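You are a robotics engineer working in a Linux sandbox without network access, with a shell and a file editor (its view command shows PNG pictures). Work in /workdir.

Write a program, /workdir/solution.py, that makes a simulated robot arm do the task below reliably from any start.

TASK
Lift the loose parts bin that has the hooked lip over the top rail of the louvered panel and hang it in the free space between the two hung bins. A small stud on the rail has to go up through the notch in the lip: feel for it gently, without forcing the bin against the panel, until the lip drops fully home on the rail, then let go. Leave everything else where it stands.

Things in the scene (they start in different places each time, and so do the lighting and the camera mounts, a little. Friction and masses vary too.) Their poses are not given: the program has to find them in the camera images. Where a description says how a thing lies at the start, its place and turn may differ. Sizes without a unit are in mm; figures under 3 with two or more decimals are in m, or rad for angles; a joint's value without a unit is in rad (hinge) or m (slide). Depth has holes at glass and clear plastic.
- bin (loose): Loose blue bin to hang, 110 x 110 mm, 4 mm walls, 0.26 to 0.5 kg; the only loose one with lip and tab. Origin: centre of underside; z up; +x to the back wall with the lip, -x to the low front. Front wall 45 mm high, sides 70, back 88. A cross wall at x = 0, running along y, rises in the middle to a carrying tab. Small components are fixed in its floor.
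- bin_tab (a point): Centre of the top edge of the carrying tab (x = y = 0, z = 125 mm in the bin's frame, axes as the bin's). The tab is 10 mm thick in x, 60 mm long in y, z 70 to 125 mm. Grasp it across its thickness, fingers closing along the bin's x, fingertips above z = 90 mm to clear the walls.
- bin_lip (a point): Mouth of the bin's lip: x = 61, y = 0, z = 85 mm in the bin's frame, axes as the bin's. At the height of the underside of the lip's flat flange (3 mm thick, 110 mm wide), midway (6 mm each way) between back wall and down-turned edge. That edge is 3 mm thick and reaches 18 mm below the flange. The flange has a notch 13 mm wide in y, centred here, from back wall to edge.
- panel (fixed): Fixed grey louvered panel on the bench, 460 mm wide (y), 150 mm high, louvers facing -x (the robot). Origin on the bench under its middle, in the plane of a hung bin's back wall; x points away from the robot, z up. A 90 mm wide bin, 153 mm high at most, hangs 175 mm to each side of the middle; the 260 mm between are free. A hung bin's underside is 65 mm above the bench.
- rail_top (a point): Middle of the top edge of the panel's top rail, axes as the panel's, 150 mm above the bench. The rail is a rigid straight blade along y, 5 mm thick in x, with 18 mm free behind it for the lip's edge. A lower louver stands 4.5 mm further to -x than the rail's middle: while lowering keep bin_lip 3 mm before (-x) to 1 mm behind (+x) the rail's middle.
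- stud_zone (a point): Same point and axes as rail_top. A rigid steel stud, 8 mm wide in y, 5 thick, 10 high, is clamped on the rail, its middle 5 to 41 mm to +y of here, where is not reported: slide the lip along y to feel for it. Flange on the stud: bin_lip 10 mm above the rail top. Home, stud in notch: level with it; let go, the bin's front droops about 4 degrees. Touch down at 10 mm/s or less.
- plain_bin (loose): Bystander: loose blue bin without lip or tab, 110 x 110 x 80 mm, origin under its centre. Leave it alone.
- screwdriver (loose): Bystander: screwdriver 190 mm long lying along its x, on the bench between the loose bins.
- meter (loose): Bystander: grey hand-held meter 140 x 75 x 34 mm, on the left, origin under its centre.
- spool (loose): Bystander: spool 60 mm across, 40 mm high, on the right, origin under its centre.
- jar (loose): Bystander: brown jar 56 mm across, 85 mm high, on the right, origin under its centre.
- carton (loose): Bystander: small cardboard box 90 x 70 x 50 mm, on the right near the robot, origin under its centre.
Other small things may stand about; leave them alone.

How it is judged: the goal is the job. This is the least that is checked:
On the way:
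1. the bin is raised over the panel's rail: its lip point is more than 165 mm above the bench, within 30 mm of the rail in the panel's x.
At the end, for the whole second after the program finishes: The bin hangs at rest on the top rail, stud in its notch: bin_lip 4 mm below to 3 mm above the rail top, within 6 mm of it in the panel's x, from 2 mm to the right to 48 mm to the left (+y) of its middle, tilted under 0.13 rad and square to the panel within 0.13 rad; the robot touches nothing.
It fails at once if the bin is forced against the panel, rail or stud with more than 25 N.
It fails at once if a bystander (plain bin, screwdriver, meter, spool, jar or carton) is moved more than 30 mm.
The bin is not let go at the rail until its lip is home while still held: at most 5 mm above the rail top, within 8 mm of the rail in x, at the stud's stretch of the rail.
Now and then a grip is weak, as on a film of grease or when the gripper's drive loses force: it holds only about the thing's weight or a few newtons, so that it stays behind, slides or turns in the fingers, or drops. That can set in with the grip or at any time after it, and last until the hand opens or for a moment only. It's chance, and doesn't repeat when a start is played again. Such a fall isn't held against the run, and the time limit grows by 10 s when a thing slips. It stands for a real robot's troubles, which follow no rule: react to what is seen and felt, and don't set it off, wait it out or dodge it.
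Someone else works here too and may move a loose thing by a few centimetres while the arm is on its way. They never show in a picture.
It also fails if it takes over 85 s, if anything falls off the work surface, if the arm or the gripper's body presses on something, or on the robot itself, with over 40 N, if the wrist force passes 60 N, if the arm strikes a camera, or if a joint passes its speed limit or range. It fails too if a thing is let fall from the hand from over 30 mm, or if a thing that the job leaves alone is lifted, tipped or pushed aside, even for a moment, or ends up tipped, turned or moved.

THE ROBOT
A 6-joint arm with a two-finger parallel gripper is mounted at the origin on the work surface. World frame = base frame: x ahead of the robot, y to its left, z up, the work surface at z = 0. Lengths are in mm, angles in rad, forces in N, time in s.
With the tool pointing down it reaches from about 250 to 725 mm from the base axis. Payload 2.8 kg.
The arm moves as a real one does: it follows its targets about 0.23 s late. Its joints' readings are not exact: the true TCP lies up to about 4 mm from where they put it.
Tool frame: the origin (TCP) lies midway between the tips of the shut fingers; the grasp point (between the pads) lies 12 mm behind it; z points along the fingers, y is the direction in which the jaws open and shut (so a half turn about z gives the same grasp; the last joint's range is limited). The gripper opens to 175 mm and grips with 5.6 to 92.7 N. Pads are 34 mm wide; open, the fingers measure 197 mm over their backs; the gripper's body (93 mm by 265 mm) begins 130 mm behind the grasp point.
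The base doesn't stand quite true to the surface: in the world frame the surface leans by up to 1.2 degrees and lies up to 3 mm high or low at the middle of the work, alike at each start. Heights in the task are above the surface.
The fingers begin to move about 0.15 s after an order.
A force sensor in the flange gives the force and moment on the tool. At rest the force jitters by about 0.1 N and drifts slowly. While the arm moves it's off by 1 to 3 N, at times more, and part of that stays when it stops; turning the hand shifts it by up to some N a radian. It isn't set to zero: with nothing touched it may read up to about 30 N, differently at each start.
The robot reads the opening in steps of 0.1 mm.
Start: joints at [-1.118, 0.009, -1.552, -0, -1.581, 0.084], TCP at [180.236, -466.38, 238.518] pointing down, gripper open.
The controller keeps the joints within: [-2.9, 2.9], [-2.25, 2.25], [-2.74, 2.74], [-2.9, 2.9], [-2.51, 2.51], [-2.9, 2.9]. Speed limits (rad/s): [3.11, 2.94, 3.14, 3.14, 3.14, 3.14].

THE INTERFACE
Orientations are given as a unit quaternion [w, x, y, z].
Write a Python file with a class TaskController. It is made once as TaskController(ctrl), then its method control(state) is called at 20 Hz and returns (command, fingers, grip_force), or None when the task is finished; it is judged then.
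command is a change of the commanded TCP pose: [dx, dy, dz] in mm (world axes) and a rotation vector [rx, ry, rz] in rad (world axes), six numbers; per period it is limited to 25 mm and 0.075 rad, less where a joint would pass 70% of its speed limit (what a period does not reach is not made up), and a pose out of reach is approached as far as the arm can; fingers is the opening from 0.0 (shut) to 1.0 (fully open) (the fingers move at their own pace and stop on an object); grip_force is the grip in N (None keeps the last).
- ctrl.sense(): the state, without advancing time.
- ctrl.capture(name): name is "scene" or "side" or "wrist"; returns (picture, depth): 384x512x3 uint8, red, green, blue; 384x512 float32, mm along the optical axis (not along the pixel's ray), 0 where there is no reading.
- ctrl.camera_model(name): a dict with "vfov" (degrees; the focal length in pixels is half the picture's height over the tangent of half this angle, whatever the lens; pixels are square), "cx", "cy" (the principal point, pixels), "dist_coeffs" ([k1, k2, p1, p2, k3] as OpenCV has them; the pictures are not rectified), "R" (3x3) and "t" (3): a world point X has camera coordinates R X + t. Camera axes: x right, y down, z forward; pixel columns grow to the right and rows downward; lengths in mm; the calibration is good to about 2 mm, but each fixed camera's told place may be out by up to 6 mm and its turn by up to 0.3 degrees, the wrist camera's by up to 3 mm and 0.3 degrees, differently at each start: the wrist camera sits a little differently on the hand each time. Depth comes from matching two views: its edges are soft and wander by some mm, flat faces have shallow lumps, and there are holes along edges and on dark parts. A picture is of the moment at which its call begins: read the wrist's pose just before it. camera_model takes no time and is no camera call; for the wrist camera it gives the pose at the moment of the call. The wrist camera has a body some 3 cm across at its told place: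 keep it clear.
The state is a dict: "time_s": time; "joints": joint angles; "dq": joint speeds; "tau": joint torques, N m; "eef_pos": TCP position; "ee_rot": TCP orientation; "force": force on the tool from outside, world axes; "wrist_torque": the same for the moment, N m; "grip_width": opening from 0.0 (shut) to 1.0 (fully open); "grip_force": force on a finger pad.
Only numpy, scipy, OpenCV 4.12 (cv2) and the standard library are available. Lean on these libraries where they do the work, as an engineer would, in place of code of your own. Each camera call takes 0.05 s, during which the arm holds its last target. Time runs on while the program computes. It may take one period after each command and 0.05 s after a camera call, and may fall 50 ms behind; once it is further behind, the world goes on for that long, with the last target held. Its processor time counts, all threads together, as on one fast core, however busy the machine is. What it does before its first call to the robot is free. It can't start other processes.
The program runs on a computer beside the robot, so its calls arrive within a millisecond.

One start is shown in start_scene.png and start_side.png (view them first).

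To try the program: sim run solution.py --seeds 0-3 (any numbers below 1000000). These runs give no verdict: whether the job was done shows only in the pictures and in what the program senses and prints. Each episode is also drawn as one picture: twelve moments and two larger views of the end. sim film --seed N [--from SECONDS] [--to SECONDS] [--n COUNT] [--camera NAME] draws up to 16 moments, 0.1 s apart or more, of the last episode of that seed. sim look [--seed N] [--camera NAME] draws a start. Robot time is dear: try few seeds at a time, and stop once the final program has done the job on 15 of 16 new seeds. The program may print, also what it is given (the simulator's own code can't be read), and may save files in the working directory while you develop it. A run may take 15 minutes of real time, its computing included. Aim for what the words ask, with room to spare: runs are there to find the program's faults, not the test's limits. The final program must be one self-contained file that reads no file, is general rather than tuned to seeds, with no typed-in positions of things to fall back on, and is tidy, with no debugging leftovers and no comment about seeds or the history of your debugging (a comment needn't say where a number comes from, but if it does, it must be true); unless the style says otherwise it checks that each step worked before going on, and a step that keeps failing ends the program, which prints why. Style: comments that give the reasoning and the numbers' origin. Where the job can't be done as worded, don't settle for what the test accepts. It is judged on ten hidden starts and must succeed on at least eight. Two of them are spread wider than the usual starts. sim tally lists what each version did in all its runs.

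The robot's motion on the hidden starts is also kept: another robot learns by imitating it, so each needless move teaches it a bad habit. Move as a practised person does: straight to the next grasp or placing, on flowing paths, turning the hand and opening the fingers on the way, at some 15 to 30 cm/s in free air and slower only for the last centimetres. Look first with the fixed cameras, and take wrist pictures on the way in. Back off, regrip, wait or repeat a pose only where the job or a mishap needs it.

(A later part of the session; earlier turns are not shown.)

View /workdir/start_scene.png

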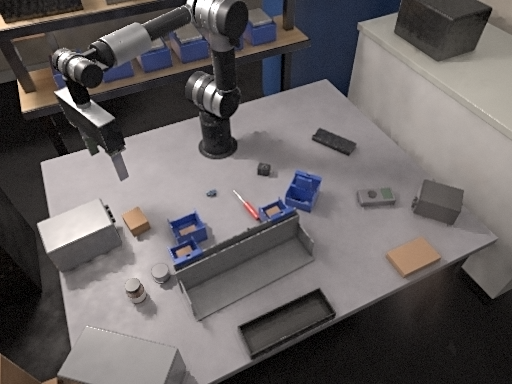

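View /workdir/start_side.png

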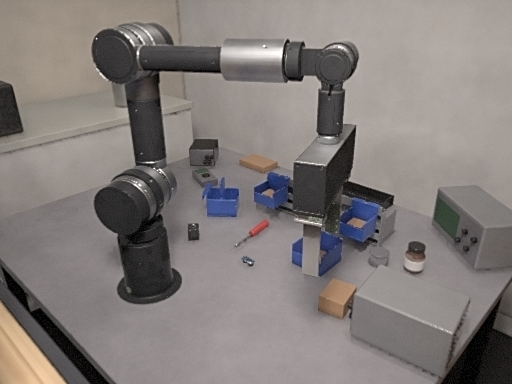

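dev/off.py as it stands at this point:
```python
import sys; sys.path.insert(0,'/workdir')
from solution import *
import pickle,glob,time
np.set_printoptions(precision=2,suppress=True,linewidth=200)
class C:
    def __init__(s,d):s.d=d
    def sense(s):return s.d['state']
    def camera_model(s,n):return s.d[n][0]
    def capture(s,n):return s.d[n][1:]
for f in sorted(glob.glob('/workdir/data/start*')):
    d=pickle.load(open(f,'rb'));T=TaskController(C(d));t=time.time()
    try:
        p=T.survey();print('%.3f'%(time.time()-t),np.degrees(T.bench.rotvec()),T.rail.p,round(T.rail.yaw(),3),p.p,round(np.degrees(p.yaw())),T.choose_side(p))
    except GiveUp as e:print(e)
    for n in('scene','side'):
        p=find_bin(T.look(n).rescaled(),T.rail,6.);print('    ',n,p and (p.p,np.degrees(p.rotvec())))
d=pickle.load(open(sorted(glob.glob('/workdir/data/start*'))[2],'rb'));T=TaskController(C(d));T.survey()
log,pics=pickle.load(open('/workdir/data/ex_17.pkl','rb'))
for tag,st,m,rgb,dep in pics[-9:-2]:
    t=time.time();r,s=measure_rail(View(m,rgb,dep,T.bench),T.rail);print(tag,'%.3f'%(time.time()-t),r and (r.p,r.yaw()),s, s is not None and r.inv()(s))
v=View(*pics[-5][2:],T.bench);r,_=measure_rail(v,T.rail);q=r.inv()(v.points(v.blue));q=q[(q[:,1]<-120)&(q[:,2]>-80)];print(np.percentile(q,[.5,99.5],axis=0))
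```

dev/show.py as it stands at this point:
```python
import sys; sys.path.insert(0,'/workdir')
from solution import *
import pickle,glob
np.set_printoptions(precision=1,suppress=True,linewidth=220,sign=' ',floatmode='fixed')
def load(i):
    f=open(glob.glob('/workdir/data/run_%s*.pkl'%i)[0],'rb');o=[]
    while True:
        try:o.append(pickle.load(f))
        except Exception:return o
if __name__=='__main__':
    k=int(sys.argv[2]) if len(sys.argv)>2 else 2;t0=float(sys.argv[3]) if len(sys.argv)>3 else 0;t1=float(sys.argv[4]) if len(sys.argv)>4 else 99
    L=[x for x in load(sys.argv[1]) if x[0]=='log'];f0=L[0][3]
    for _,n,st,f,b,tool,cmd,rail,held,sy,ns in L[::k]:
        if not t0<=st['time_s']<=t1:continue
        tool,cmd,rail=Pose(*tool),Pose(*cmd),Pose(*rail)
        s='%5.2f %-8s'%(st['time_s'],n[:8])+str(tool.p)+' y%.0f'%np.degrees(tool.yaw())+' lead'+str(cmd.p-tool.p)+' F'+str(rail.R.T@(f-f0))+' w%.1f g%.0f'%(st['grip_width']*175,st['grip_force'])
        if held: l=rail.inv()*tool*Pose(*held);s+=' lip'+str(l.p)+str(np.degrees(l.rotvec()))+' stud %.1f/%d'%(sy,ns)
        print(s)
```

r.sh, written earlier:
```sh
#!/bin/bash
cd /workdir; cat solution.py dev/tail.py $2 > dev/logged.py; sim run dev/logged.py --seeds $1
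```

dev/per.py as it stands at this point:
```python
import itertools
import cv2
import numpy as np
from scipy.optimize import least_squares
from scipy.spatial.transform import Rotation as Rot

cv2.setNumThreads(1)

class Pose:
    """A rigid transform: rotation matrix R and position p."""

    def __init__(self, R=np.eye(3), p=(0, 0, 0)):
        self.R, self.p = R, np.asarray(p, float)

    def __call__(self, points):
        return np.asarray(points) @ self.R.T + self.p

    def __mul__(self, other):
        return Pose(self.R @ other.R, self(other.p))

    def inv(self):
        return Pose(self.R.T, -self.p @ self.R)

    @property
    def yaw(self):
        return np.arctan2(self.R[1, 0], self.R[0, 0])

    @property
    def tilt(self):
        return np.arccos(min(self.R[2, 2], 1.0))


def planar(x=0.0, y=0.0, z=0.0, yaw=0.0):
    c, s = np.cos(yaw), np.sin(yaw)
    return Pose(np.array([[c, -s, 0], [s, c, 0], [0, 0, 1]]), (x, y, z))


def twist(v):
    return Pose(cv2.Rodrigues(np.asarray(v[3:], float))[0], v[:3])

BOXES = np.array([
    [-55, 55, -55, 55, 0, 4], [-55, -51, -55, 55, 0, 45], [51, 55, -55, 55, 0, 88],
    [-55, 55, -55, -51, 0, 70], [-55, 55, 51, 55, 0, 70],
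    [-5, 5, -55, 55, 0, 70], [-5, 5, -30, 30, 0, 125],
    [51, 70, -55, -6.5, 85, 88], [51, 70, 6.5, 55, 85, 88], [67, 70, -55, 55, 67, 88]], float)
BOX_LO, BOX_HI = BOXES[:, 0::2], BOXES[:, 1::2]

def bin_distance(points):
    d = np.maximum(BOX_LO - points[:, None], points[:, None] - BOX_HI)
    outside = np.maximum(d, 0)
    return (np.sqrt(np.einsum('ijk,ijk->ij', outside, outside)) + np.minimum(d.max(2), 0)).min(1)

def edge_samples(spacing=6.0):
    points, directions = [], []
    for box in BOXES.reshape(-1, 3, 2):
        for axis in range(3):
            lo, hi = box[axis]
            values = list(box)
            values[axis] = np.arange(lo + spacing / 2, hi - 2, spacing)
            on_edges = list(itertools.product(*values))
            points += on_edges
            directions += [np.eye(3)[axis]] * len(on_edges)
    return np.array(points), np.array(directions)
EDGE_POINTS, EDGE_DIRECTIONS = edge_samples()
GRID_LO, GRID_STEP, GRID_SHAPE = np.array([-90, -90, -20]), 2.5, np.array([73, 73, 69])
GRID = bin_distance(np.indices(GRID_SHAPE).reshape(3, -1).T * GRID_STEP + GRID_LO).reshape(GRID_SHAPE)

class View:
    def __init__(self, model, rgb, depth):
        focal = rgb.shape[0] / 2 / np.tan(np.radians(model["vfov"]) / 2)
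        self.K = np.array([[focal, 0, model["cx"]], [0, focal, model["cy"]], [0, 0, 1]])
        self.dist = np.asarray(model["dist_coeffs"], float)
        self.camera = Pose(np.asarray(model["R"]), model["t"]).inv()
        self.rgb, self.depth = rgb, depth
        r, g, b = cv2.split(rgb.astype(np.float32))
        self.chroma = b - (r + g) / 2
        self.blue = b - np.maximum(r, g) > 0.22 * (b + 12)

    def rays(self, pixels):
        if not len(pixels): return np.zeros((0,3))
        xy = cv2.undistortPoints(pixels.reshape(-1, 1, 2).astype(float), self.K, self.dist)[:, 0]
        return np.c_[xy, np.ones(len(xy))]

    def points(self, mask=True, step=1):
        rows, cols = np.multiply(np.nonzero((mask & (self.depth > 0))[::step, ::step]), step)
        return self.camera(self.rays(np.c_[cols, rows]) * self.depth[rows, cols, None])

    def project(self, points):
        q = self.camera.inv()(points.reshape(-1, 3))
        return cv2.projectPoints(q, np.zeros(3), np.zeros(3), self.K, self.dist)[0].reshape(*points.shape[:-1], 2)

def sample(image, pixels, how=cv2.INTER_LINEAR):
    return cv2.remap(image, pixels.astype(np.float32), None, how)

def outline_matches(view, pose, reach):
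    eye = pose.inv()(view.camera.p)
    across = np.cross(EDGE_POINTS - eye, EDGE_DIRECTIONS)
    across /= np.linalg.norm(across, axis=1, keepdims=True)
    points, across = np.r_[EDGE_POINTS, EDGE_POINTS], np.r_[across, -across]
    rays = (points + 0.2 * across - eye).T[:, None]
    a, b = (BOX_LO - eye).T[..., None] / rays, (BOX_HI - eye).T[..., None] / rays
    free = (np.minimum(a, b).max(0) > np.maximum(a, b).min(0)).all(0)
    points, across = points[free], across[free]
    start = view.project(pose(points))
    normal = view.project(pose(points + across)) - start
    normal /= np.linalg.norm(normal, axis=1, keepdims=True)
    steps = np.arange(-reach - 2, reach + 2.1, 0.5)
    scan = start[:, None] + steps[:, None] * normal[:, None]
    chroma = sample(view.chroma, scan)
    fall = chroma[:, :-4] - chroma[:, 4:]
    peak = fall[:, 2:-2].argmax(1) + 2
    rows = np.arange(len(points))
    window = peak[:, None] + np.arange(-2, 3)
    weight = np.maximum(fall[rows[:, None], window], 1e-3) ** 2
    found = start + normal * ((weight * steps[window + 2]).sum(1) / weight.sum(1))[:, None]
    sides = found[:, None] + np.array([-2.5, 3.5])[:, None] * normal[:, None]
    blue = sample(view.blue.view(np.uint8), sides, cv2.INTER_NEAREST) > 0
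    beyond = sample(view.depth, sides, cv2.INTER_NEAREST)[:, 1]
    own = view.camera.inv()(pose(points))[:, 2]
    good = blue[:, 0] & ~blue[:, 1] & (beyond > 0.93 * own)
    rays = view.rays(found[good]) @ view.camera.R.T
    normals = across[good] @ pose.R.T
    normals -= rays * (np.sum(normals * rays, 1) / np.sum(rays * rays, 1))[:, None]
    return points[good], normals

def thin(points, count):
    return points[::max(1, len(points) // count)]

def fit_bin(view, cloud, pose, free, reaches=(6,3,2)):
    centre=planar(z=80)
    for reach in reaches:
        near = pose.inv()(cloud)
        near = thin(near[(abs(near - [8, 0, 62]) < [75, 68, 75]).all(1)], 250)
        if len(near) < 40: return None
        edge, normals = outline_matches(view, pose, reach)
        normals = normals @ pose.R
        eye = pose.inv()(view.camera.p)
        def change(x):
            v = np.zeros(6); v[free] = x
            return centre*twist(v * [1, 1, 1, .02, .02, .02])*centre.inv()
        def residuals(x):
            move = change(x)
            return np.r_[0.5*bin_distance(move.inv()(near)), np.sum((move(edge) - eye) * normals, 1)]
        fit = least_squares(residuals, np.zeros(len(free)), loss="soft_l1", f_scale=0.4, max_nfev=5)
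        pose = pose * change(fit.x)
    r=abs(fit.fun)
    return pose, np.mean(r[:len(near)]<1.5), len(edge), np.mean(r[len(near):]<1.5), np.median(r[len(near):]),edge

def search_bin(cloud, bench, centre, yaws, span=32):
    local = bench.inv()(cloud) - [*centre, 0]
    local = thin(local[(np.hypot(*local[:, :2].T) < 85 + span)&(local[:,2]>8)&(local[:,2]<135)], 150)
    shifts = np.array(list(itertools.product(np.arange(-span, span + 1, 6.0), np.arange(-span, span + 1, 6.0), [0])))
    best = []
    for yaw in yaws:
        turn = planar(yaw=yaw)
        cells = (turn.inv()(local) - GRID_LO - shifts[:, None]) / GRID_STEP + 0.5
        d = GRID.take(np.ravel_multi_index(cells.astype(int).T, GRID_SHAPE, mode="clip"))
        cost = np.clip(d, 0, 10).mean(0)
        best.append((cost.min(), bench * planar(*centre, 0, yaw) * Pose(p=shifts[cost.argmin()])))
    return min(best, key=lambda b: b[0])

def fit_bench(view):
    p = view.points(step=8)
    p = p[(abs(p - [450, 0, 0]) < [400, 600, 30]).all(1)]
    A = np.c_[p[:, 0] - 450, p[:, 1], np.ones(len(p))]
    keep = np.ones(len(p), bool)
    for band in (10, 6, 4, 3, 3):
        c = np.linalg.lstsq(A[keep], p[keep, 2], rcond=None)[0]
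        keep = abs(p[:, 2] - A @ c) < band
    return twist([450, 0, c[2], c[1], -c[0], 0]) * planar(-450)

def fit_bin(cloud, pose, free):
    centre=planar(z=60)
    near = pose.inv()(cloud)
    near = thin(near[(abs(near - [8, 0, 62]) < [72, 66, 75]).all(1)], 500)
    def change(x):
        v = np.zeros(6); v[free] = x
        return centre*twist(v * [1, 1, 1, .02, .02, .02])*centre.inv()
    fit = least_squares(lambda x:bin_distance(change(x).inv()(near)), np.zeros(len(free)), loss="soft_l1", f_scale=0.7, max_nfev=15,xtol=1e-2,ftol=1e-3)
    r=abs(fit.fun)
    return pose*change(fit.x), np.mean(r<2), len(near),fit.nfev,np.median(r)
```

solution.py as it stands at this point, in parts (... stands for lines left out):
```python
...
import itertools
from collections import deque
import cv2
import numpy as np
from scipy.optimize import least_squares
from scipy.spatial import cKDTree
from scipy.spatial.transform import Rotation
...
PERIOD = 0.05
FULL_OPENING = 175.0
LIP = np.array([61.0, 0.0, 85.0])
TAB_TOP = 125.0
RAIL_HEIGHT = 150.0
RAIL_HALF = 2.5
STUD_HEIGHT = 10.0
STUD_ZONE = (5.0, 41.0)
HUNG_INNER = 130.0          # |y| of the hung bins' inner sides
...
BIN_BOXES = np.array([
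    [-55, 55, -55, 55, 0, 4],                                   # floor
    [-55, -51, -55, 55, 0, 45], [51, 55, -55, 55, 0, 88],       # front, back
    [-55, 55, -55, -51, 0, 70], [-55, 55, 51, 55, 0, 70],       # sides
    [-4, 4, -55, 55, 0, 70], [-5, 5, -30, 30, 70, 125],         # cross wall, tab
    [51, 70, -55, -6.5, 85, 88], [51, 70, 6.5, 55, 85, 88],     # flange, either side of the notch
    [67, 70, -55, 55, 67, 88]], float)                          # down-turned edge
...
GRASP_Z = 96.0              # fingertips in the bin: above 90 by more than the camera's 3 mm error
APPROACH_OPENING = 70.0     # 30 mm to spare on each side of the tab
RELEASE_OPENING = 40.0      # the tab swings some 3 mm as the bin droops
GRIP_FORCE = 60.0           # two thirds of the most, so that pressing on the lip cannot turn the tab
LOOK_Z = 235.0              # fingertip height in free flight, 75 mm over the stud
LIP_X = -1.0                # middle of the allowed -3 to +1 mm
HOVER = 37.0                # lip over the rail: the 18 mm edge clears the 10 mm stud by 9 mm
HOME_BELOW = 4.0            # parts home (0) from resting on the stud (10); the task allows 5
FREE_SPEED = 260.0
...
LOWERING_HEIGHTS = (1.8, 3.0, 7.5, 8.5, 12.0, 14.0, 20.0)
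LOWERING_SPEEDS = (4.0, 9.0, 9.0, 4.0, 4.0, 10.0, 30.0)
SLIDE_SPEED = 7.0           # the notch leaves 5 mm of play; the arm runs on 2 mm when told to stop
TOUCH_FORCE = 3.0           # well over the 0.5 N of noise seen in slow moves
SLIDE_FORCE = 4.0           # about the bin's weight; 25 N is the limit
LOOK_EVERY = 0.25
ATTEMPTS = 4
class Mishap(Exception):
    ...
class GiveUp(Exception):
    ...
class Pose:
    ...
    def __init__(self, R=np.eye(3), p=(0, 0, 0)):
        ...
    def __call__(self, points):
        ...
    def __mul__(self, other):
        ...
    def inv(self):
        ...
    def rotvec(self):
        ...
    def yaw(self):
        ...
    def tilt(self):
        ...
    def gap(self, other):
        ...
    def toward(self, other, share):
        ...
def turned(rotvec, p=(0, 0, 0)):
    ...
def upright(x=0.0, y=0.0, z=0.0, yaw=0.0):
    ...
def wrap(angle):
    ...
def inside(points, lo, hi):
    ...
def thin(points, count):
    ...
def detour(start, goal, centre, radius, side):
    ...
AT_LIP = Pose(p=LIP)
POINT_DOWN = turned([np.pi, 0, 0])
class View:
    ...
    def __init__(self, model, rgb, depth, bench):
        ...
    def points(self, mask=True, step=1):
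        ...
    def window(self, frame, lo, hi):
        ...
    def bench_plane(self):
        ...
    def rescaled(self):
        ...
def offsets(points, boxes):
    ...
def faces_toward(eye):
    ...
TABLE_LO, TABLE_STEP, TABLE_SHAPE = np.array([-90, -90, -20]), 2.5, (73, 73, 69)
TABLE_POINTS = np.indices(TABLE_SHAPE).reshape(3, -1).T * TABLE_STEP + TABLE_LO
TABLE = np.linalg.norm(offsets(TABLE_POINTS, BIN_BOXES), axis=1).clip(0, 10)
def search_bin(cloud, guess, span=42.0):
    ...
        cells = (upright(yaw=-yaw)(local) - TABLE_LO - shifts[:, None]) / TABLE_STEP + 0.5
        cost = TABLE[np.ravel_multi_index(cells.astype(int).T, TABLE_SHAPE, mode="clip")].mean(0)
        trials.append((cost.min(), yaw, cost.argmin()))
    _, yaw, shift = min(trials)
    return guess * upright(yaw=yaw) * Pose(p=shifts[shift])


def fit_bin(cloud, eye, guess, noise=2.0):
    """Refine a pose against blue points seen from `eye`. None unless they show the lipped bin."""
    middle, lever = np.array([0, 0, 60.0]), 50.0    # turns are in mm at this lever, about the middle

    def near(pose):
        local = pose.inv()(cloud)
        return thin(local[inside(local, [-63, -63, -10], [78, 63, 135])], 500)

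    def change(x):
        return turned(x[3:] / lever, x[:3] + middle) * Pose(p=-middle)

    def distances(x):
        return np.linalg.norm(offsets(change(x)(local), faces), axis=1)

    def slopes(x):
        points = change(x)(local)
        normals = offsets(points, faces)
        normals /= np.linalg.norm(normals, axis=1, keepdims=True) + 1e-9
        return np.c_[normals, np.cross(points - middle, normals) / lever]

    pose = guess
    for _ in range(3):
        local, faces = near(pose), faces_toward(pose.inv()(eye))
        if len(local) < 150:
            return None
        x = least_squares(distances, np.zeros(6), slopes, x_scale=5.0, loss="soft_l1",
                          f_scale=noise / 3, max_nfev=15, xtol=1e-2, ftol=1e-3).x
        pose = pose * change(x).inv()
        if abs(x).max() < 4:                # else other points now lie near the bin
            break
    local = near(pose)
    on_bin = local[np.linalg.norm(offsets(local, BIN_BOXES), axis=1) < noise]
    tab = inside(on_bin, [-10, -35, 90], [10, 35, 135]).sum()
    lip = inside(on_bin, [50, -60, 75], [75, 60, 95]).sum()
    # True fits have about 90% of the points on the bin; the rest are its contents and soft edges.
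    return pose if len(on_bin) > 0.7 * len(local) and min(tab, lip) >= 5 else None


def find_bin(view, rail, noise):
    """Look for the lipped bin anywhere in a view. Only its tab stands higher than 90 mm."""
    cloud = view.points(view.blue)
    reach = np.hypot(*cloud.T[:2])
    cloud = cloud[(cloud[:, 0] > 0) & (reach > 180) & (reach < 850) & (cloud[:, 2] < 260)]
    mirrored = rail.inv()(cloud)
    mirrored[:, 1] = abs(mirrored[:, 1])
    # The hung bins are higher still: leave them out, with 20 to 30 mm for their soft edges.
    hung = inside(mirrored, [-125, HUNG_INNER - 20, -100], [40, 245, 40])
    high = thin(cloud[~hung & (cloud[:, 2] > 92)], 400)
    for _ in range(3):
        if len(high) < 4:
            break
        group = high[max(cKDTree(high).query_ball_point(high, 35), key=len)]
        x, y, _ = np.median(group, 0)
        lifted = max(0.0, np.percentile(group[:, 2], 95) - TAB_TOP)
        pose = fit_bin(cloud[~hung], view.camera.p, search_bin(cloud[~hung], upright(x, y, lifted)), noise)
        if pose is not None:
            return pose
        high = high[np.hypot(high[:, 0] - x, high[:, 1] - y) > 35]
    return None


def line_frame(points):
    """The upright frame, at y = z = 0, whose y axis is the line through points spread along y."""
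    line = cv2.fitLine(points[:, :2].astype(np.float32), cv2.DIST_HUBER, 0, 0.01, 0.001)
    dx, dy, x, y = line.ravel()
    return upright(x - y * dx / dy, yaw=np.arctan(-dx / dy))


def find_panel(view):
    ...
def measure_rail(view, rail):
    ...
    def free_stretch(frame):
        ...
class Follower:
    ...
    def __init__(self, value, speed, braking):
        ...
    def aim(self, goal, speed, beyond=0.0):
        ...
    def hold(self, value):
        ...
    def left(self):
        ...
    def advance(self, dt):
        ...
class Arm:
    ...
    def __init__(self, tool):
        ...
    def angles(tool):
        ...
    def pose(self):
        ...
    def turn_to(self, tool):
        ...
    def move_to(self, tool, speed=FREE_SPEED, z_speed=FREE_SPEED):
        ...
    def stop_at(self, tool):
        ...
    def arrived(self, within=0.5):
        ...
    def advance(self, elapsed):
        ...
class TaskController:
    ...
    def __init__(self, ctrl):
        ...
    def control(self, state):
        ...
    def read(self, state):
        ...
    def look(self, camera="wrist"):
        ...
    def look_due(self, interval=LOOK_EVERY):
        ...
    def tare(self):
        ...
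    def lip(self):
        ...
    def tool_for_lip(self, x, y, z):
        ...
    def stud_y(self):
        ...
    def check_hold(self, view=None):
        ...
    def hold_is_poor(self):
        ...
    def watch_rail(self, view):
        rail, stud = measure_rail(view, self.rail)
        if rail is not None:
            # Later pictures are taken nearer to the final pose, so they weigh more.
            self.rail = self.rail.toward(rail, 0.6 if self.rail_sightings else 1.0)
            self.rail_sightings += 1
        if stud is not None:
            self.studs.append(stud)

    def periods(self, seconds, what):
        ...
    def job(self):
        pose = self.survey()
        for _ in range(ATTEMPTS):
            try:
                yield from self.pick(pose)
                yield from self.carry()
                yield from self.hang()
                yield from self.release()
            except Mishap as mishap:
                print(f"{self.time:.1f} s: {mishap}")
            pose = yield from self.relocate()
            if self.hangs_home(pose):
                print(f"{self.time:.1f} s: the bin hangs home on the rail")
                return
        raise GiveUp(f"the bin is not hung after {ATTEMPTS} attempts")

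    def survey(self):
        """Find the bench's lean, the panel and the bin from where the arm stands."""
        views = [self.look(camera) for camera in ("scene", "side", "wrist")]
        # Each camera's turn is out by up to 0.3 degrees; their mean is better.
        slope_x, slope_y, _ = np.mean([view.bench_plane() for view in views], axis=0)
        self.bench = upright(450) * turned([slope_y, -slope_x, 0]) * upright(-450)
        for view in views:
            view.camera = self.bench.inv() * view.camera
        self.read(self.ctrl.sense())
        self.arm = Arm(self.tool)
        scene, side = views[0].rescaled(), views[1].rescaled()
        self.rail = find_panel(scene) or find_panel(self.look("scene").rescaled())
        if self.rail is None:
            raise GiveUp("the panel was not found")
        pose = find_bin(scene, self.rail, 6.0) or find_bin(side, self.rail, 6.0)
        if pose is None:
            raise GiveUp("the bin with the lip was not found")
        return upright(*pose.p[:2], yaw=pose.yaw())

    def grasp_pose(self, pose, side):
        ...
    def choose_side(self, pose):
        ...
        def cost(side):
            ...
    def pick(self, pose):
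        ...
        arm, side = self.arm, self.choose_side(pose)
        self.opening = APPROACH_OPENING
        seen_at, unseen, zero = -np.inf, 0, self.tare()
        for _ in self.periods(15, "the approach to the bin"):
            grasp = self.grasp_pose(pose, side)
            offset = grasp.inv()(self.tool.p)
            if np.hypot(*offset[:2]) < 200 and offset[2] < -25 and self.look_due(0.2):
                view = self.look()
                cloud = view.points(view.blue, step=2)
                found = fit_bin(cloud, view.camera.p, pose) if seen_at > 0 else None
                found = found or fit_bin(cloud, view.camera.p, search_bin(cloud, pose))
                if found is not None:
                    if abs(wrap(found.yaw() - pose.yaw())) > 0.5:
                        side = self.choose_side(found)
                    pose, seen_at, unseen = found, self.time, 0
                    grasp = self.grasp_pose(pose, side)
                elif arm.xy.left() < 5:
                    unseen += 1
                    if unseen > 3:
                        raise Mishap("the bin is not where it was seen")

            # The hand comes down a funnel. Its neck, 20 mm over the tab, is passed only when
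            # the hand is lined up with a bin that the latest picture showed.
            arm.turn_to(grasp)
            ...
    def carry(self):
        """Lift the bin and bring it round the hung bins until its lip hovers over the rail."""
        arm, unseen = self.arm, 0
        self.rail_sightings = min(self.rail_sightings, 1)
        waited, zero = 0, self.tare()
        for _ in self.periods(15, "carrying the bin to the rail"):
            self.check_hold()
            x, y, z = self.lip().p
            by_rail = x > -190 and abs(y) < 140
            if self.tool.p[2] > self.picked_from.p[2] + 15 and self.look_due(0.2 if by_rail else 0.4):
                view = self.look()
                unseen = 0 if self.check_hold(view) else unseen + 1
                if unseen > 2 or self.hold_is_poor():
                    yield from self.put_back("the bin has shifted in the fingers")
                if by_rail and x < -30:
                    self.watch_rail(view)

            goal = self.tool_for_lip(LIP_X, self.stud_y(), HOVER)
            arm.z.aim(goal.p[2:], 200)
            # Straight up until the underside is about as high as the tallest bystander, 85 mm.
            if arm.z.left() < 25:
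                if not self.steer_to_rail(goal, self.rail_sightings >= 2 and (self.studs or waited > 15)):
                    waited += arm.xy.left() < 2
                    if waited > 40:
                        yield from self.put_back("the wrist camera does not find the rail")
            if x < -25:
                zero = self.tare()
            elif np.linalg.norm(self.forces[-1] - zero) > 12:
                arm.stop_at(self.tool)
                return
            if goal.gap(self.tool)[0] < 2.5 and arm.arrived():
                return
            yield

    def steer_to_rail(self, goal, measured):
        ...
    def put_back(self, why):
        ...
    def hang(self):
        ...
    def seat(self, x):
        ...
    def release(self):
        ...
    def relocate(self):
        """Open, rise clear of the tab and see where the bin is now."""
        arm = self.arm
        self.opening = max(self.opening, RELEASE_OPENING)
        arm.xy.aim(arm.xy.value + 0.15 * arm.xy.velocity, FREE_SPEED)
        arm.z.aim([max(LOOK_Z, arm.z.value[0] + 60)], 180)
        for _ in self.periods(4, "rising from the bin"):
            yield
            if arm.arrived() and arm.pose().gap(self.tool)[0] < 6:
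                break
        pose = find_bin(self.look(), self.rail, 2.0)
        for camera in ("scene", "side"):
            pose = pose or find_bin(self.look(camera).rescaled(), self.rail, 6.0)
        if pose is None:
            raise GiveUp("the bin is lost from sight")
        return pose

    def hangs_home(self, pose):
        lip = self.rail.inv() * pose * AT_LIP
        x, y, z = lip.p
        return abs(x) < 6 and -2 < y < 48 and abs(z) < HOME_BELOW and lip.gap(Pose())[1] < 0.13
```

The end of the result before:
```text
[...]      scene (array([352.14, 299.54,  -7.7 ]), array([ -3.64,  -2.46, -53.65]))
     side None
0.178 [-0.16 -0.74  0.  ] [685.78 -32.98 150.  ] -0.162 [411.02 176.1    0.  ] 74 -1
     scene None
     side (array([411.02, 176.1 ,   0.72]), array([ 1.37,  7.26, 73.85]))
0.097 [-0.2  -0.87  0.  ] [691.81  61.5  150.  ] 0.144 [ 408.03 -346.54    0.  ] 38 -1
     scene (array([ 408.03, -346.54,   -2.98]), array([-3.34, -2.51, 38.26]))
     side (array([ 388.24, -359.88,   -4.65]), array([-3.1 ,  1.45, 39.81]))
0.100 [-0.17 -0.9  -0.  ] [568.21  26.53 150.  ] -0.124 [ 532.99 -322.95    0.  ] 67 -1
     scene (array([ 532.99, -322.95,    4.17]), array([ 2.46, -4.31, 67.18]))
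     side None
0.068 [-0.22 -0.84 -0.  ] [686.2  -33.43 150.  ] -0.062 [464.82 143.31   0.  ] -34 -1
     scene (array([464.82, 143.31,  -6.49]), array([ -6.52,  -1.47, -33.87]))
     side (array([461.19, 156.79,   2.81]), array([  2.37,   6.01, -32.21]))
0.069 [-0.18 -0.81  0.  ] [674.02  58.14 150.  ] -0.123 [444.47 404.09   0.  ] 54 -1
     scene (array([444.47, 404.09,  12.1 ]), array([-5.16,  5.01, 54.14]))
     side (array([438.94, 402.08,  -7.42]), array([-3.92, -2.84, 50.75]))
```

```bash
cd /workdir; python3 - <<'E'
s=open('solution.py').read()
a=s.index('def find_bin');b=s.index('def line_frame')
s=s[:a]+'''def guess_bin(view, rail):
    """Rough poses for the lipped bin anywhere in a view, likeliest first.

    Of the loose blue things, only its tab stands higher than 90 mm.
    """
    cloud = view.points(view.blue)
    reach = np.hypot(*cloud.T[:2])
    cloud = cloud[(cloud[:, 0] > 0) & (reach > 180) & (reach < 850) & (cloud[:, 2] < 260)]
    mirrored = rail.inv()(cloud)
    mirrored[:, 1] = abs(mirrored[:, 1])
    # The hung bins are higher still: leave them out, with 20 to 30 mm for their soft edges.
    cloud = cloud[~inside(mirrored, [-125, HUNG_INNER - 20, -100], [40, 245, 40])]
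    high = thin(cloud[cloud[:, 2] > 92], 400)
    while len(high) >= 5:
        group = high[max(cKDTree(high).query_ball_point(high, 35), key=len)]
        if len(group) < 5:
            return
        x, y, _ = np.median(group, 0)
        lifted = max(0.0, np.percentile(group[:, 2], 95) - TAB_TOP)
        pose = search_bin(cloud, upright(x, y, lifted))
        # Stray points at the edge of something else have no bin beneath them.
        if inside(pose.inv()(cloud), [-60, -60, 0], [75, 60, 90]).sum() > 100:
            yield pose
        high = high[np.hypot(high[:, 0] - x, high[:, 1] - y) > 35]


'''+s[b:]
s=s.replace("def fit_bin(cloud, eye, guess, noise=2.0)","def fit_bin(cloud, eye, guess)").replace("f_scale=noise / 3","f_scale=0.7").replace("axis=1) < noise]","axis=1) < 2]")
s=s.replace("""        pose = find_bin(scene, self.rail, 6.0) or find_bin(side, self.rail, 6.0)
""","""        pose = next(itertools.chain(guess_bin(scene, self.rail), guess_bin(side, self.rail)), None)
""").replace("return upright(*pose.p[:2], yaw=pose.yaw())","return pose")
a=s.index('        pose = find_bin(self.look(), self.rail');b=s.index('    def hangs_home')
s=s[:a]+'''        view = self.look()
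        for guess in guess_bin(view, self.rail):
            pose = fit_bin(view.points(view.blue, step=2), view.camera.p, guess)
            if pose is not None:
                return pose, True
        for camera in ("scene", "side"):
            for guess in guess_bin(self.look(camera).rescaled(), self.rail):
                return guess, False
        raise GiveUp("the bin is lost from sight")

'''+s[b:]
s=s.replace("""            pose = yield from self.relocate()
            if self.hangs_home(pose):""","""            pose, exact = yield from self.relocate()
            if exact and self.hangs_home(pose):""")
s=s.replace("        self.rail_sightings = min(self.rail_sightings, 1)\n","")
s=s.replace("            if arm.z.left() < 25:","            if arm.z.left() < (2 if x > -25 and abs(y) < HUNG_INNER else 25):")
s=s.replace("""        if rail is not None:
            # Later""","""        if rail is not None and (self.rail_sightings < 2 or self.rail.gap(rail)[1] < 0.03):
            # Later""")
open('solution.py','w').write(s)
E
sed -i '/for n in(.scene.,.side.)/,+1d' dev/off.py; python3 dev/off.py | head -6; ./r.sh 5-10 | grep -v drawn
```

```text
0.078 [-0.38 -0.93  0.  ] [645.18 -44.33 150.  ] 0.027 [363.68 305.     0.  ] -50 1
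0.078 [-0.16 -0.74  0.  ] [685.78 -32.98 150.  ] -0.162 [415.84 195.61   0.  ] 70 -1
0.079 [-0.2  -0.87  0.  ] [691.81  61.5  150.  ] 0.144 [ 407.48 -345.42    0.  ] 40 -1
0.079 [-0.17 -0.9  -0.  ] [568.21  26.53 150.  ] -0.124 [ 534.73 -322.05    0.  ] 70 -1
0.073 [-0.22 -0.84 -0.  ] [686.2  -33.43 150.  ] -0.062 [460.87 142.93   0.  ] -30 -1
0.052 [-0.18 -0.81  0.  ] [674.02  58.14 150.  ] -0.123 [450.84 406.09   0.  ] 50 -1
seed 5: ran (14.11 s, 0.11 s of it while the program computed)
  peaks (forces smoothed over 0.04 s; joint_speed as a share of its limit): {'wrist_N': 6.94, 'joint_speed': 0.51}
  printed:
    id 262_1344
    12.7 s: the bin hangs home on the rail
seed 6: ran (14.95 s)
  peaks (forces smoothed over 0.04 s; joint_speed as a share of its limit): {'wrist_N': 6.13, 'joint_speed': 0.52}
  printed:
    id 597_1520
    13.6 s: the bin hangs home on the rail
seed 7: ran (15.25 s)
  peaks (forces smoothed over 0.04 s; joint_speed as a share of its limit): {'wrist_N': 6.11, 'joint_speed': 0.51}
  printed:
    id 319_1067
    13.9 s: the bin hangs home on the rail
seed 8: ran (13.9 s, 0.05 s of it while the program computed)
  peaks (forces smoothed over 0.04 s; joint_speed as a share of its limit): {'wrist_N': 5.43, 'joint_speed': 0.25}; upsets: ['bin was moved 16 mm at 3.5 s']
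  printed:
    id 22_56
    12.6 s: the bin hangs home on the rail
seed 9: ran (13.35 s)
  peaks (forces smoothed over 0.04 s; joint_speed as a share of its limit): {'wrist_N': 7.04, 'joint_speed': 0.51}; upsets: ['bin was moved 22 mm at 1.7 s']
  printed:
    id 594_397
    12.0 s: the bin hangs home on the rail
seed 10: ran (14.8 s, 0.05 s of it while the program computed)
  peaks (forces smoothed over 0.04 s; joint_speed as a share of its limit): {'wrist_N': 5.52, 'joint_speed': 0.25}
  printed:
    id 382_1979
    13.4 s: the bin hangs home on the rail
6 run
```

```bash
cd /workdir; cat > dev/summ.py <<'E'
from show import *
def summ(i):
    D=load(i);L=[x for x in D if x[0]=='log'];F=Pose(*L[-1][7]);b=Pose(*L[-1][4])
    ph=[(l[1],l[2]['time_s']) for k,l in enumerate(L) if k==0 or l[1]!=L[k-1][1]]
    lip=lambda l:F.inv()*Pose(*l[5])*Pose(*l[8])
    S=[l for l in L if l[1]=='seat'];R=[l for l in L if l[1]=='release']
    clear=1e9
    E=np.array([[x,y,0] for x in np.linspace(-55,55,12) for y in(-55,55)]+[[x,y,0] for y in np.linspace(-55,55,12) for x in(-55,55)])
    for l in L:
        if l[1] in('carry','put_back'):
            p=(lip(l)*AT_LIP.inv())(E);p[:,1]=abs(p[:,1]);clear=min(clear,np.linalg.norm(offsets(p,np.array([[-95,0,130,220,-999,999],[0,140,150,232,-999,999]])),axis=1).min())
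    s='%-10s '%i+' '.join('%s %.1f'%(n[:4],t) for n,t in ph)+' | clear %.0f'%clear
    if S and R:
        z=np.median([l[3] for l in S[-40:-20]],0);f=np.array([F.R.T@(l[3]-z) for l in S+R[:3]])
        s+=' home'+str(lip(R[-1]).p)+' stud %.1f/%d'%R[-1][9:11]+' Fmax'+str(abs(f).max(0))+' j6 %.1f'%max(abs(l[2]['joints'][5]) for l in L)
    bad=n=0;last=None
    for x in D:
        if x[0]=='log':last=x;continue
        if last and last[1] in('seat','carry'):
            v=View(x[3],x[4],x[5],b);tool=b.inv()*Pose(Rotation.from_quat(x[2]['ee_rot'],scalar_first=True).as_matrix(),x[2]['eef_pos']);n+=1
            bad+=fit_bin(v.points(v.blue,2),v.camera.p,tool*Pose(*last[8])*AT_LIP.inv()) is None
        if x[1]=='wrist':w=x
    v=View(w[3],w[4],w[5],b);p=next((fit_bin(v.points(v.blue,2),v.camera.p,g) for g in guess_bin(v,F)),None)
    if p:p=F.inv()*p*AT_LIP;s+=' end'+str(p.p)+str(np.degrees(p.rotvec()))
    print(s,'bad %d/%d'%(bad,n));return w[4][120:270,170:345,::-1]
ims=[cv2.resize(summ(i),None,fx=2,fy=2,interpolation=cv2.INTER_CUBIC) for i in sys.argv[1:]]
while len(ims)%4:ims.append(ims[0]*0)
cv2.imwrite('/workdir/pics/ends.png',np.vstack([np.hstack(ims[k:k+4]) for k in range(0,len(ims),4)]))
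E
cd dev; python3 summ.py 262_ 597_ 319_ 22_ 594_ 382_; python3 show.py 22_ 2 2.8 5.3
```

```text
262_       pick 0.0 carr 4.7 seat 7.6 rele 11.5 relo 11.9  12.7 | clear 42 home[-0.5  8.7 -0.4] stud 7.9/6 Fmax[ 1.1  1.4  7.0] j6 2.6 bad 0/22
597_       pick 0.0 carr 4.2 seat 8.7 rele 12.4 relo 12.8  13.6 | clear 22 home[-0.7 40.5 -0.3] stud 40.7/10 Fmax[ 1.2  0.8  8.0] j6 1.7 bad 0/25
319_       pick 0.0 carr 4.2 seat 8.9 rele 12.8 relo 13.1  13.9 | clear 45 home[-0.8 16.7 -0.2] stud 16.4/10 Fmax[ 1.1  0.8  6.8] j6 1.8 bad 0/26
22_        pick 0.0 carr 5.1 seat 8.2 rele 11.4 relo 11.8  12.6 | clear 33 home[-0.8 36.8 -0.2] stud 37.1/6 Fmax[ 1.5  1.0  7.7] j6 1.7 bad 0/18
594_       pick 0.0 carr 3.5 seat 6.8 rele 10.8 relo 11.2  12.0 | clear 43 home[-0.6 32.1 -0.9] stud 31.8/5 Fmax[ 0.9  1.2  5.8] j6 1.6 bad 0/21
382_       pick 0.0 carr 5.0 seat 8.3 rele 12.3 relo 12.6  13.4 | clear 44 home[-0.7 24.1 -0.7] stud 24.2/6 Fmax[ 1.5  0.8  7.7] j6 1.8 bad 0/21
 2.85 pick    [ 369.3   93.5  236.0] y-30 lead[ 8.3 64.8 -6.0] F[ 4.8 -2.9 -0.5] w70.0 g0
 3.00 pick    [ 374.4  127.8  234.8] y-29 lead[  4.6  61.4 -20.1] F[ 5.1 -1.7 -0.1] w70.0 g0
 3.10 pick    [ 376.2  149.4  231.0] y-29 lead[  4.0  64.4 -34.8] F[ 5.1 -3.9  1.3] w70.0 g0
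 3.25 pick    [ 377.8  182.0  217.3] y-28 lead[  3.2  46.9 -36.1] F[ 5.4 -1.9 -0.2] w70.0 g0
 3.40 pick    [ 379.4  209.1  199.6] y-28 lead[  2.2  32.7 -35.8] F[ 5.5 -1.1 -0.1] w70.0 g0
 3.50 pick    [ 381.1  223.0  188.4] y-28 lead[  1.4  26.1 -36.0] F[ 5.1 -2.1  0.4] w70.0 g0
 3.65 pick    [ 381.8  238.1  169.4] y-27 lead[  1.2  13.5 -29.0] F[ 5.6 -1.7  0.1] w70.0 g0
 3.80 pick    [ 382.7  246.7  154.1] y-27 lead[  4.5  11.5 -25.1] F[ 6.5 -1.2 -0.1] w70.0 g0
 3.90 pick    [ 383.5  250.2  144.7] y-28 lead[  7.4  13.1 -20.4] F[ 5.7 -2.4  0.0] w70.0 g0
 4.05 pick    [ 385.8  255.8  132.1] y-28 lead[  6.1   8.9 -18.3] F[ 5.0 -1.3 -0.2] w70.0 g0
 4.20 pick    [ 389.4  261.2  122.7] y-28 lead[  2.8   3.5 -19.8] F[ 4.8 -1.7 -0.6] w70.0 g0
 4.30 pick    [ 392.1  264.1  117.3] y-28 lead[  0.0   0.6 -18.8] F[ 5.9 -1.5  0.9] w70.0 g0
 4.40 pick    [ 392.9  264.9  109.9] y-28 lead[ -0.7  -0.2 -13.0] F[ 5.7 -1.5  0.1] w70.0 g0
 4.50 pick    [ 392.3  264.5  103.4] y-28 lead[-0.1  0.1 -6.6] F[ 5.8 -2.3 -0.4] w70.0 g0
 4.60 pick    [ 392.1  264.5   99.8] y-28 lead[ 0.0  0.1 -3.1] F[ 5.2 -1.7  0.5] w70.0 g0
 4.70 pick    [ 392.3  264.7   98.4] y-28 lead[-0.1 -0.0 -1.7] F[ 5.4 -1.3  0.2] w70.0 g0
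 4.80 pick    [ 392.4  264.7   97.8] y-28 lead[-0.2 -0.1 -1.1] F[ 5.6 -1.6 -0.0] w64.5 g0
 4.90 pick    [ 392.3  264.7   97.5] y-28 lead[-0.2 -0.1 -0.8] F[ 5.8 -1.4  0.2] w42.6 g0
 5.00 pick    [ 392.3  264.7   97.3] y-28 lead[-0.1 -0.1 -0.5] F[ 5.6 -1.5  0.4] w17.7 g0
 5.10 carry   [ 392.4  264.7   97.0] y-28 lead[-0.2 -0.1  1.2] F[ 5.3 -2.7  1.1] w9.9 g60 lip[-214.0  277.4  -64.0][  0.3   0.1  56.9] stud 6.0/0
 5.20 carry   [ 392.4  264.7   97.0] y-28 lead[-0.2 -0.0 10.2] F[ 5.3 -2.4  2.2] w9.9 g60 lip[-214.0  277.4  -64.0][  0.3   0.2  56.8] stud 6.0/0
 5.30 carry   [ 392.3  264.6   97.0] y-28 lead[-0.1  0.0 27.2] F[ 6.5 -1.1 -1.3] w9.9 g60 lip[-214.1  277.3  -64.0][  0.3   0.2  56.8] stud 6.0/0
```

```bash
cd /workdir/dev; python3 show.py 597_ 3 4.2 9 | cut -c1-200;  python3 show.py 319_ 3 5 9.2; cat > t4.py <<'E'
from show import *
D=load('597_');L=[x for x in D if x[0]=='log'];F=Pose(*L[-1][7]);b=Pose(*L[-1][4]);w=[x for x in D if x[0]=='pic'][-1]
v=View(w[3],w[4],w[5],b)
for g in guess_bin(v,F):
    p=fit_bin(v.points(v.blue,2),v.camera.p,g);print((F.inv()*g).p,g.yaw(),p and (F.inv()*p*AT_LIP).p)
E
python3 t4.py
```

```text
 4.30 carry   [ 367.3 -338.0   98.6] y53 lead[-0.2  0.2 17.6] F[-7.9 -7.4  1.2] w9.9 g60 lip[-353.9 -297.9  -62.2][   0.3    0.1  145.0] stud 6.0/0
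 4.45 carry   [ 365.3 -336.2  101.8] y53 lead[ 1.8 -1.6 43.9] F[-9.0 -6.0 -6.8] w9.9 g60 lip[-356.1 -296.1  -58.6][  0.8  -0.1 145.0] stud 6.0/0
 4.65 carry   [ 367.2 -337.7  133.0] y53 lead[-0.1 -0.1 42.6] F[-8.8 -7.3 -2.4] w9.9 g60 lip[-354.1 -297.9  -27.9][   0.4    0.1  144.9] stud 6.0/0
 4.80 carry   [ 367.5 -337.9  156.5] y53 lead[  3.3   8.8  34.2] F[-8.0 -7.2 -3.6] w9.9 g60 lip[-353.8 -298.1   -4.5][   0.3    0.1  144.9] stud 6.0/0
 4.95 carry   [ 368.0 -336.1  177.1] y52 lead[ 14.9  36.1  20.4] F[-9.4 -8.2 -3.3] w9.9 g60 lip[-352.7 -295.2   16.1][   0.3    0.1  143.5] stud 6.0/0
 5.15 carry   [ 375.6 -318.9  192.8] y47 lead[ 22.1  54.7   5.4] F[-9.3 -8.1 -4.1] w9.9 g60 lip[-342.2 -273.4   31.7][   0.2    0.1  138.4] stud 6.0/0
 5.30 carry   [ 388.8 -291.7  198.4] y40 lead[23.9 63.6 -0.2] F[-8.8 -6.3 -4.3] w9.9 g60 lip[-324.7 -240.6   37.1][ -0.0  -0.0 131.5] stud 6.0/0
 5.50 carry   [ 407.5 -247.1  199.9] y29 lead[22.6 61.0 -1.6] F[-7.9 -4.7 -2.8] w9.9 g60 lip[-298.5 -188.7   38.7][  0.0  -0.2 120.7] stud 6.0/0
 5.65 carry   [ 421.0 -214.9  200.1] y21 lead[24.2 64.8 -1.8] F[-8.5 -3.5 -3.3] w9.9 g60 lip[-278.8 -152.3   39.0][  0.1  -0.2 112.9] stud 6.0/0
 5.85 carry   [ 440.6 -167.5  200.2] y9 lead[22.0 59.4 -1.9] F[-7.5 -1.8 -3.7] w9.9 g60 lip[-249.2 -100.5   39.1][  0.2  -0.2 101.3] stud 6.0/0
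 6.00 carry   [ 452.2 -136.0  200.2] y2 lead[25.0 63.1 -1.9] F[-7.9 -2.3 -4.2] w9.9 g60 lip[-230.6  -67.4   39.2][ 0.2 -0.2 93.7] stud 6.0/0
 6.15 carry   [ 466.6 -101.1  200.5] y-7 lead[24.4 61.4 -2.1] F[-7.1 -1.0 -3.8] w9.9 g60 lip[-208.3  -32.0   39.4][ 0.2 -0.2 85.0] stud 6.0/0
 6.35 carry   [482.6 -60.9 200.2] y-17 lead[16.6 46.5 -1.0] F[-6.1 -0.2 -3.4] w9.9 g60 lip[-174.1    2.8   38.1][ 0.3 -0.1 74.3] stud 41.2/1
 6.55 carry   [494.0 -31.5 200.3] y-27 lead[ 5.2 44.7 -0.9] F[-4.7 -1.9 -3.5] w9.9 g60 lip[-154.1   29.1   38.1][ 0.3 -0.1 64.6] stud 40.6/2
 6.75 carry   [498.8  -3.4 200.8] y-37 lead[ 0.1 32.1 -1.5] F[-3.2  0.8 -4.2] w9.9 g60 lip[-141.5   52.8   38.7][ 0.3 -0.1 55.0] stud 41.1/3
 6.95 carry   [ 499.2   18.6  201.2] y-46 lead[-0.3 14.7 -1.9] F[-2.7  0.8 -2.9] w9.9 g60 lip[-134.0   68.3   39.2][ 0.3 -0.1 45.5] stud 39.9/4
 7.15 carry   [ 499.1   30.0  201.2] y-56 lead[ 6.4  3.4 -2.0] F[-1.4  0.3 -3.5] w9.9 g60 lip[-128.1   71.6   39.2][ 0.4 -0.1 36.0] stud 39.6/5
 7.35 carry   [ 501.0   32.7  201.4] y-65 lead[28.4 -0.1 -2.2] F[-2.4  0.0 -3.4] w9.9 g60 lip[-120.9   65.8   39.5][ 0.3 -0.2 26.5] stud 39.7/6
 7.55 carry   [ 515.8   34.6  201.9] y-74 lead[39.8 -2.7 -2.7] F[-1.4 -0.6 -4.4] w9.9 g60 lip[-102.8   59.5   39.9][ 0.3 -0.2 17.8] stud 40.0/7
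 7.75 carry   [ 540.1   34.5  201.6] y-82 lead[37.1 -3.4 -2.3] F[ 0.6 -0.9 -3.9] w9.9 g60 lip[-76.7  52.5  39.5][ 0.2 -0.2 10.1] stud 39.9/8
 7.95 carry   [ 563.8   33.6  201.4] y-87 lead[31.3 -3.3 -2.0] F[ 0.9 -1.5 -3.5] w9.9 g60 lip[-52.0  47.4  39.0][ 0.1 -0.0  4.6] stud 40.2/9
 8.15 carry   [ 583.9   32.7  201.5] y-90 lead[25.1 -3.0 -1.9] F[ 0.9 -1.3 -3.4] w9.9 g60 lip[-31.4  44.5  39.0][ 0.1 -0.1  1.4] stud 40.7/10
 8.35 carry   [ 600.5   31.4  201.2] y-91 lead[13.4 -2.0 -1.7] F[ 1.6 -1.7 -3.3] w9.9 g60 lip[-14.8  42.7  38.8][ 0.3 -0.1  0.4] stud 40.7/10
 8.55 carry   [ 610.4   30.0  199.9] y-92 lead[ 3.9 -0.6 -0.3] F[ 1.8 -1.6 -3.7] w9.9 g60 lip[-4.9 41.3 37.4][ 0.1 -0.1  0.2] stud 40.7/10
 8.75 seat    [ 613.4   29.6  199.9] y-92 lead[ 0.9 -0.2 -4.6] F[ 1.6 -1.3 -3.1] w9.9 g60 lip[-1.9 40.9 37.4][-0.0 -0.0  0.1] stud 40.7/10
 8.90 seat    [ 613.5   29.4  199.0] y-92 lead[ 0.8  0.0 -8.1] F[ 1.5 -1.6 -3.6] w9.9 g60 lip[-1.8 40.7 36.3][-0.1  0.0  0.0] stud 40.7/10
 5.10 carry   [ 441.7 -361.4  187.4] y53 lead[  1.4  45.0  10.6] F[-7.1  0.0 -2.4] w9.9 g60 lip[-248.3 -342.9   25.7][ -0.6   0.0 148.5] stud 6.0/0
 5.25 carry   [ 443.4 -342.4  196.2] y48 lead[  0.5  65.0   2.0] F[-5.4 -2.8 -2.6] w9.9 g60 lip[-245.4 -319.3   34.4][ -0.8   0.1 143.6] stud 6.0/0
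 5.40 carry   [ 444.2 -308.4  199.2] y41 lead[ 0.6 76.5 -1.0] F[-5.7 -0.9 -4.2] w9.9 g60 lip[-242.4 -278.9   37.5][ -0.6  -0.0 135.9] stud 6.0/0
 5.60 carry   [ 445.0 -261.1  200.8] y30 lead[ 0.5 68.2 -2.5] F[-5.4 -0.3 -4.8] w9.9 g60 lip[-237.4 -224.0   39.2][ -0.5  -0.1 125.4] stud 6.0/0
 5.75 carry   [ 445.7 -223.7  200.6] y22 lead[ 1.5 69.7 -2.3] F[-5.8  0.5 -3.4] w9.9 g60 lip[-232.6 -181.9   39.1][ -0.3  -0.1 117.1] stud 6.0/0
 5.95 carry   [ 447.8 -173.8  200.9] y11 lead[ 9.8 64.0 -2.7] F[-6.5  0.9 -4.3] w9.9 g60 lip[-223.7 -127.3   39.6][ -0.3  -0.2 106.0] stud 6.0/0
 6.10 carry   [ 453.1 -139.4  201.0] y3 lead[14.9 66.5 -2.7] F[-5.2 -0.0 -3.1] w9.9 g60 lip[-213.2  -90.7   39.6][-0.3 -0.2 98.0] stud 6.0/0
 6.30 carry   [464.3 -90.3 200.9] y-9 lead[14.3 55.4 -2.7] F[-4.0  2.8 -2.5] w9.9 g60 lip[-194.2  -40.0   39.6][-0.3 -0.2 86.5] stud 6.0/0
 6.50 carry   [473.9 -50.0 200.8] y-19 lead[11.3 45.6 -1.5] F[-2.6  3.0 -2.9] w9.9 g60 lip[-174.8    0.6   38.5][-0.0 -0.1 76.0] stud 17.4/1
 6.70 carry   [481.7 -16.9 201.2] y-29 lead[ 7.2 31.9 -2.0] F[-2.4  2.1 -3.5] w9.9 g60 lip[-160.2   30.5   39.0][ 0.1 -0.0 66.4] stud 16.5/2
 6.90 carry   [ 486.3    6.9  201.5] y-38 lead[ 4.6 16.5 -2.4] F[-1.7  1.9 -3.7] w9.9 g60 lip[-148.8   49.2   39.3][  0.1   0.1  56.9] stud 15.7/3
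 7.10 carry   [ 488.7   19.4  201.4] y-48 lead[ 2.7  4.7 -2.2] F[-1.2  1.6 -3.2] w9.9 g60 lip[-139.2   56.1   39.2][  0.2   0.1  47.3] stud 15.6/4
 7.30 carry   [ 489.6   23.1  201.4] y-57 lead[ 3.3  0.6 -2.3] F[-0.2  0.5 -3.1] w9.9 g60 lip[-131.8   52.8   39.2][  0.1   0.1  37.6] stud 15.9/5
 7.50 carry   [ 490.9   23.5  201.6] y-66 lead[18.7 -1.0 -2.5] F[-0.9 -0.4 -3.7] w9.9 g60 lip[-124.8   44.5   39.5][-0.0  0.1 28.2] stud 15.9/6
 7.70 carry   [ 502.4   24.4  202.5] y-76 lead[34.4 -4.3 -3.3] F[ 0.2  0.3 -3.1] w9.9 g60 lip[-109.4   37.8   40.3][ 0.1 -0.0 19.2] stud 15.7/7
 7.90 carry   [ 526.5   22.8  202.5] y-84 lead[33.8 -5.0 -3.3] F[ 0.9 -0.5 -3.7] w9.9 g60 lip[-83.1  29.9  40.5][ 0.2 -0.1 11.3] stud 15.1/8
 8.10 carry   [ 551.5   20.7  202.2] y-89 lead[28.2 -4.7 -2.8] F[ 0.6 -0.8 -3.4] w9.9 g60 lip[-57.0  24.4  40.1][ 0.2 -0.2  5.1] stud 16.1/9
 8.30 carry   [ 572.3   18.5  202.2] y-93 lead[23.6 -4.2 -2.6] F[ 0.8 -1.7 -3.6] w9.9 g60 lip[-36.0  20.7  39.9][ 0.2 -0.2  1.7] stud 16.4/10
 8.50 carry   [ 589.7   16.2  201.5] y-94 lead[15.7 -2.6 -1.9] F[ 0.7 -1.4 -3.6] w9.9 g60 lip[-18.5  18.3  39.0][ 0.2 -0.1  0.5] stud 16.4/10
 8.70 carry   [ 601.4   14.3  200.1] y-94 lead[ 5.6 -0.8 -0.6] F[ 0.9 -1.6 -3.9] w9.9 g60 lip[-6.7 16.8 37.5][ 0.1  0.0  0.1] stud 16.4/10
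 8.90 seat    [ 605.7   13.6  199.8] y-94 lead[ 1.3 -0.2 -1.5] F[ 0.2 -1.5 -4.0] w9.9 g60 lip[-2.4 16.4 37.2][ 0.0  0.1 -0.0] stud 16.4/10
 9.05 seat    [ 606.4   13.4  199.9] y-94 lead[ 0.7  0.0 -6.1] F[ 0.4 -1.2 -4.0] w9.9 g60 lip[-1.7 16.3 37.3][-0.0  0.0 -0.0] stud 16.4/10
 9.20 seat    [ 606.8   13.3  198.8] y-94 lead[ 0.3  0.1 -9.5] F[ 0.4 -1.2 -3.1] w9.9 g60 lip[-1.3 16.2 36.3][-0.0  0.0 -0.0] stud 16.4/10
[ -51.6   39.7 -120.9] -2.9670597283903604 None
[-65.4  39.9 -88.2] 0.0 [-3.3 41.0 -0.5]
[ -44.9   53.7 -142.3] 2.9670597283903604 None
[ -44.0   57.3 -121.1] -2.0943951023931957 None
[ -47.7   22.9 -143.4] 2.792526803190927 None
[ -90.4   50.0 -151.1] 0.0 [-3.1 40.8 -0.6]
```

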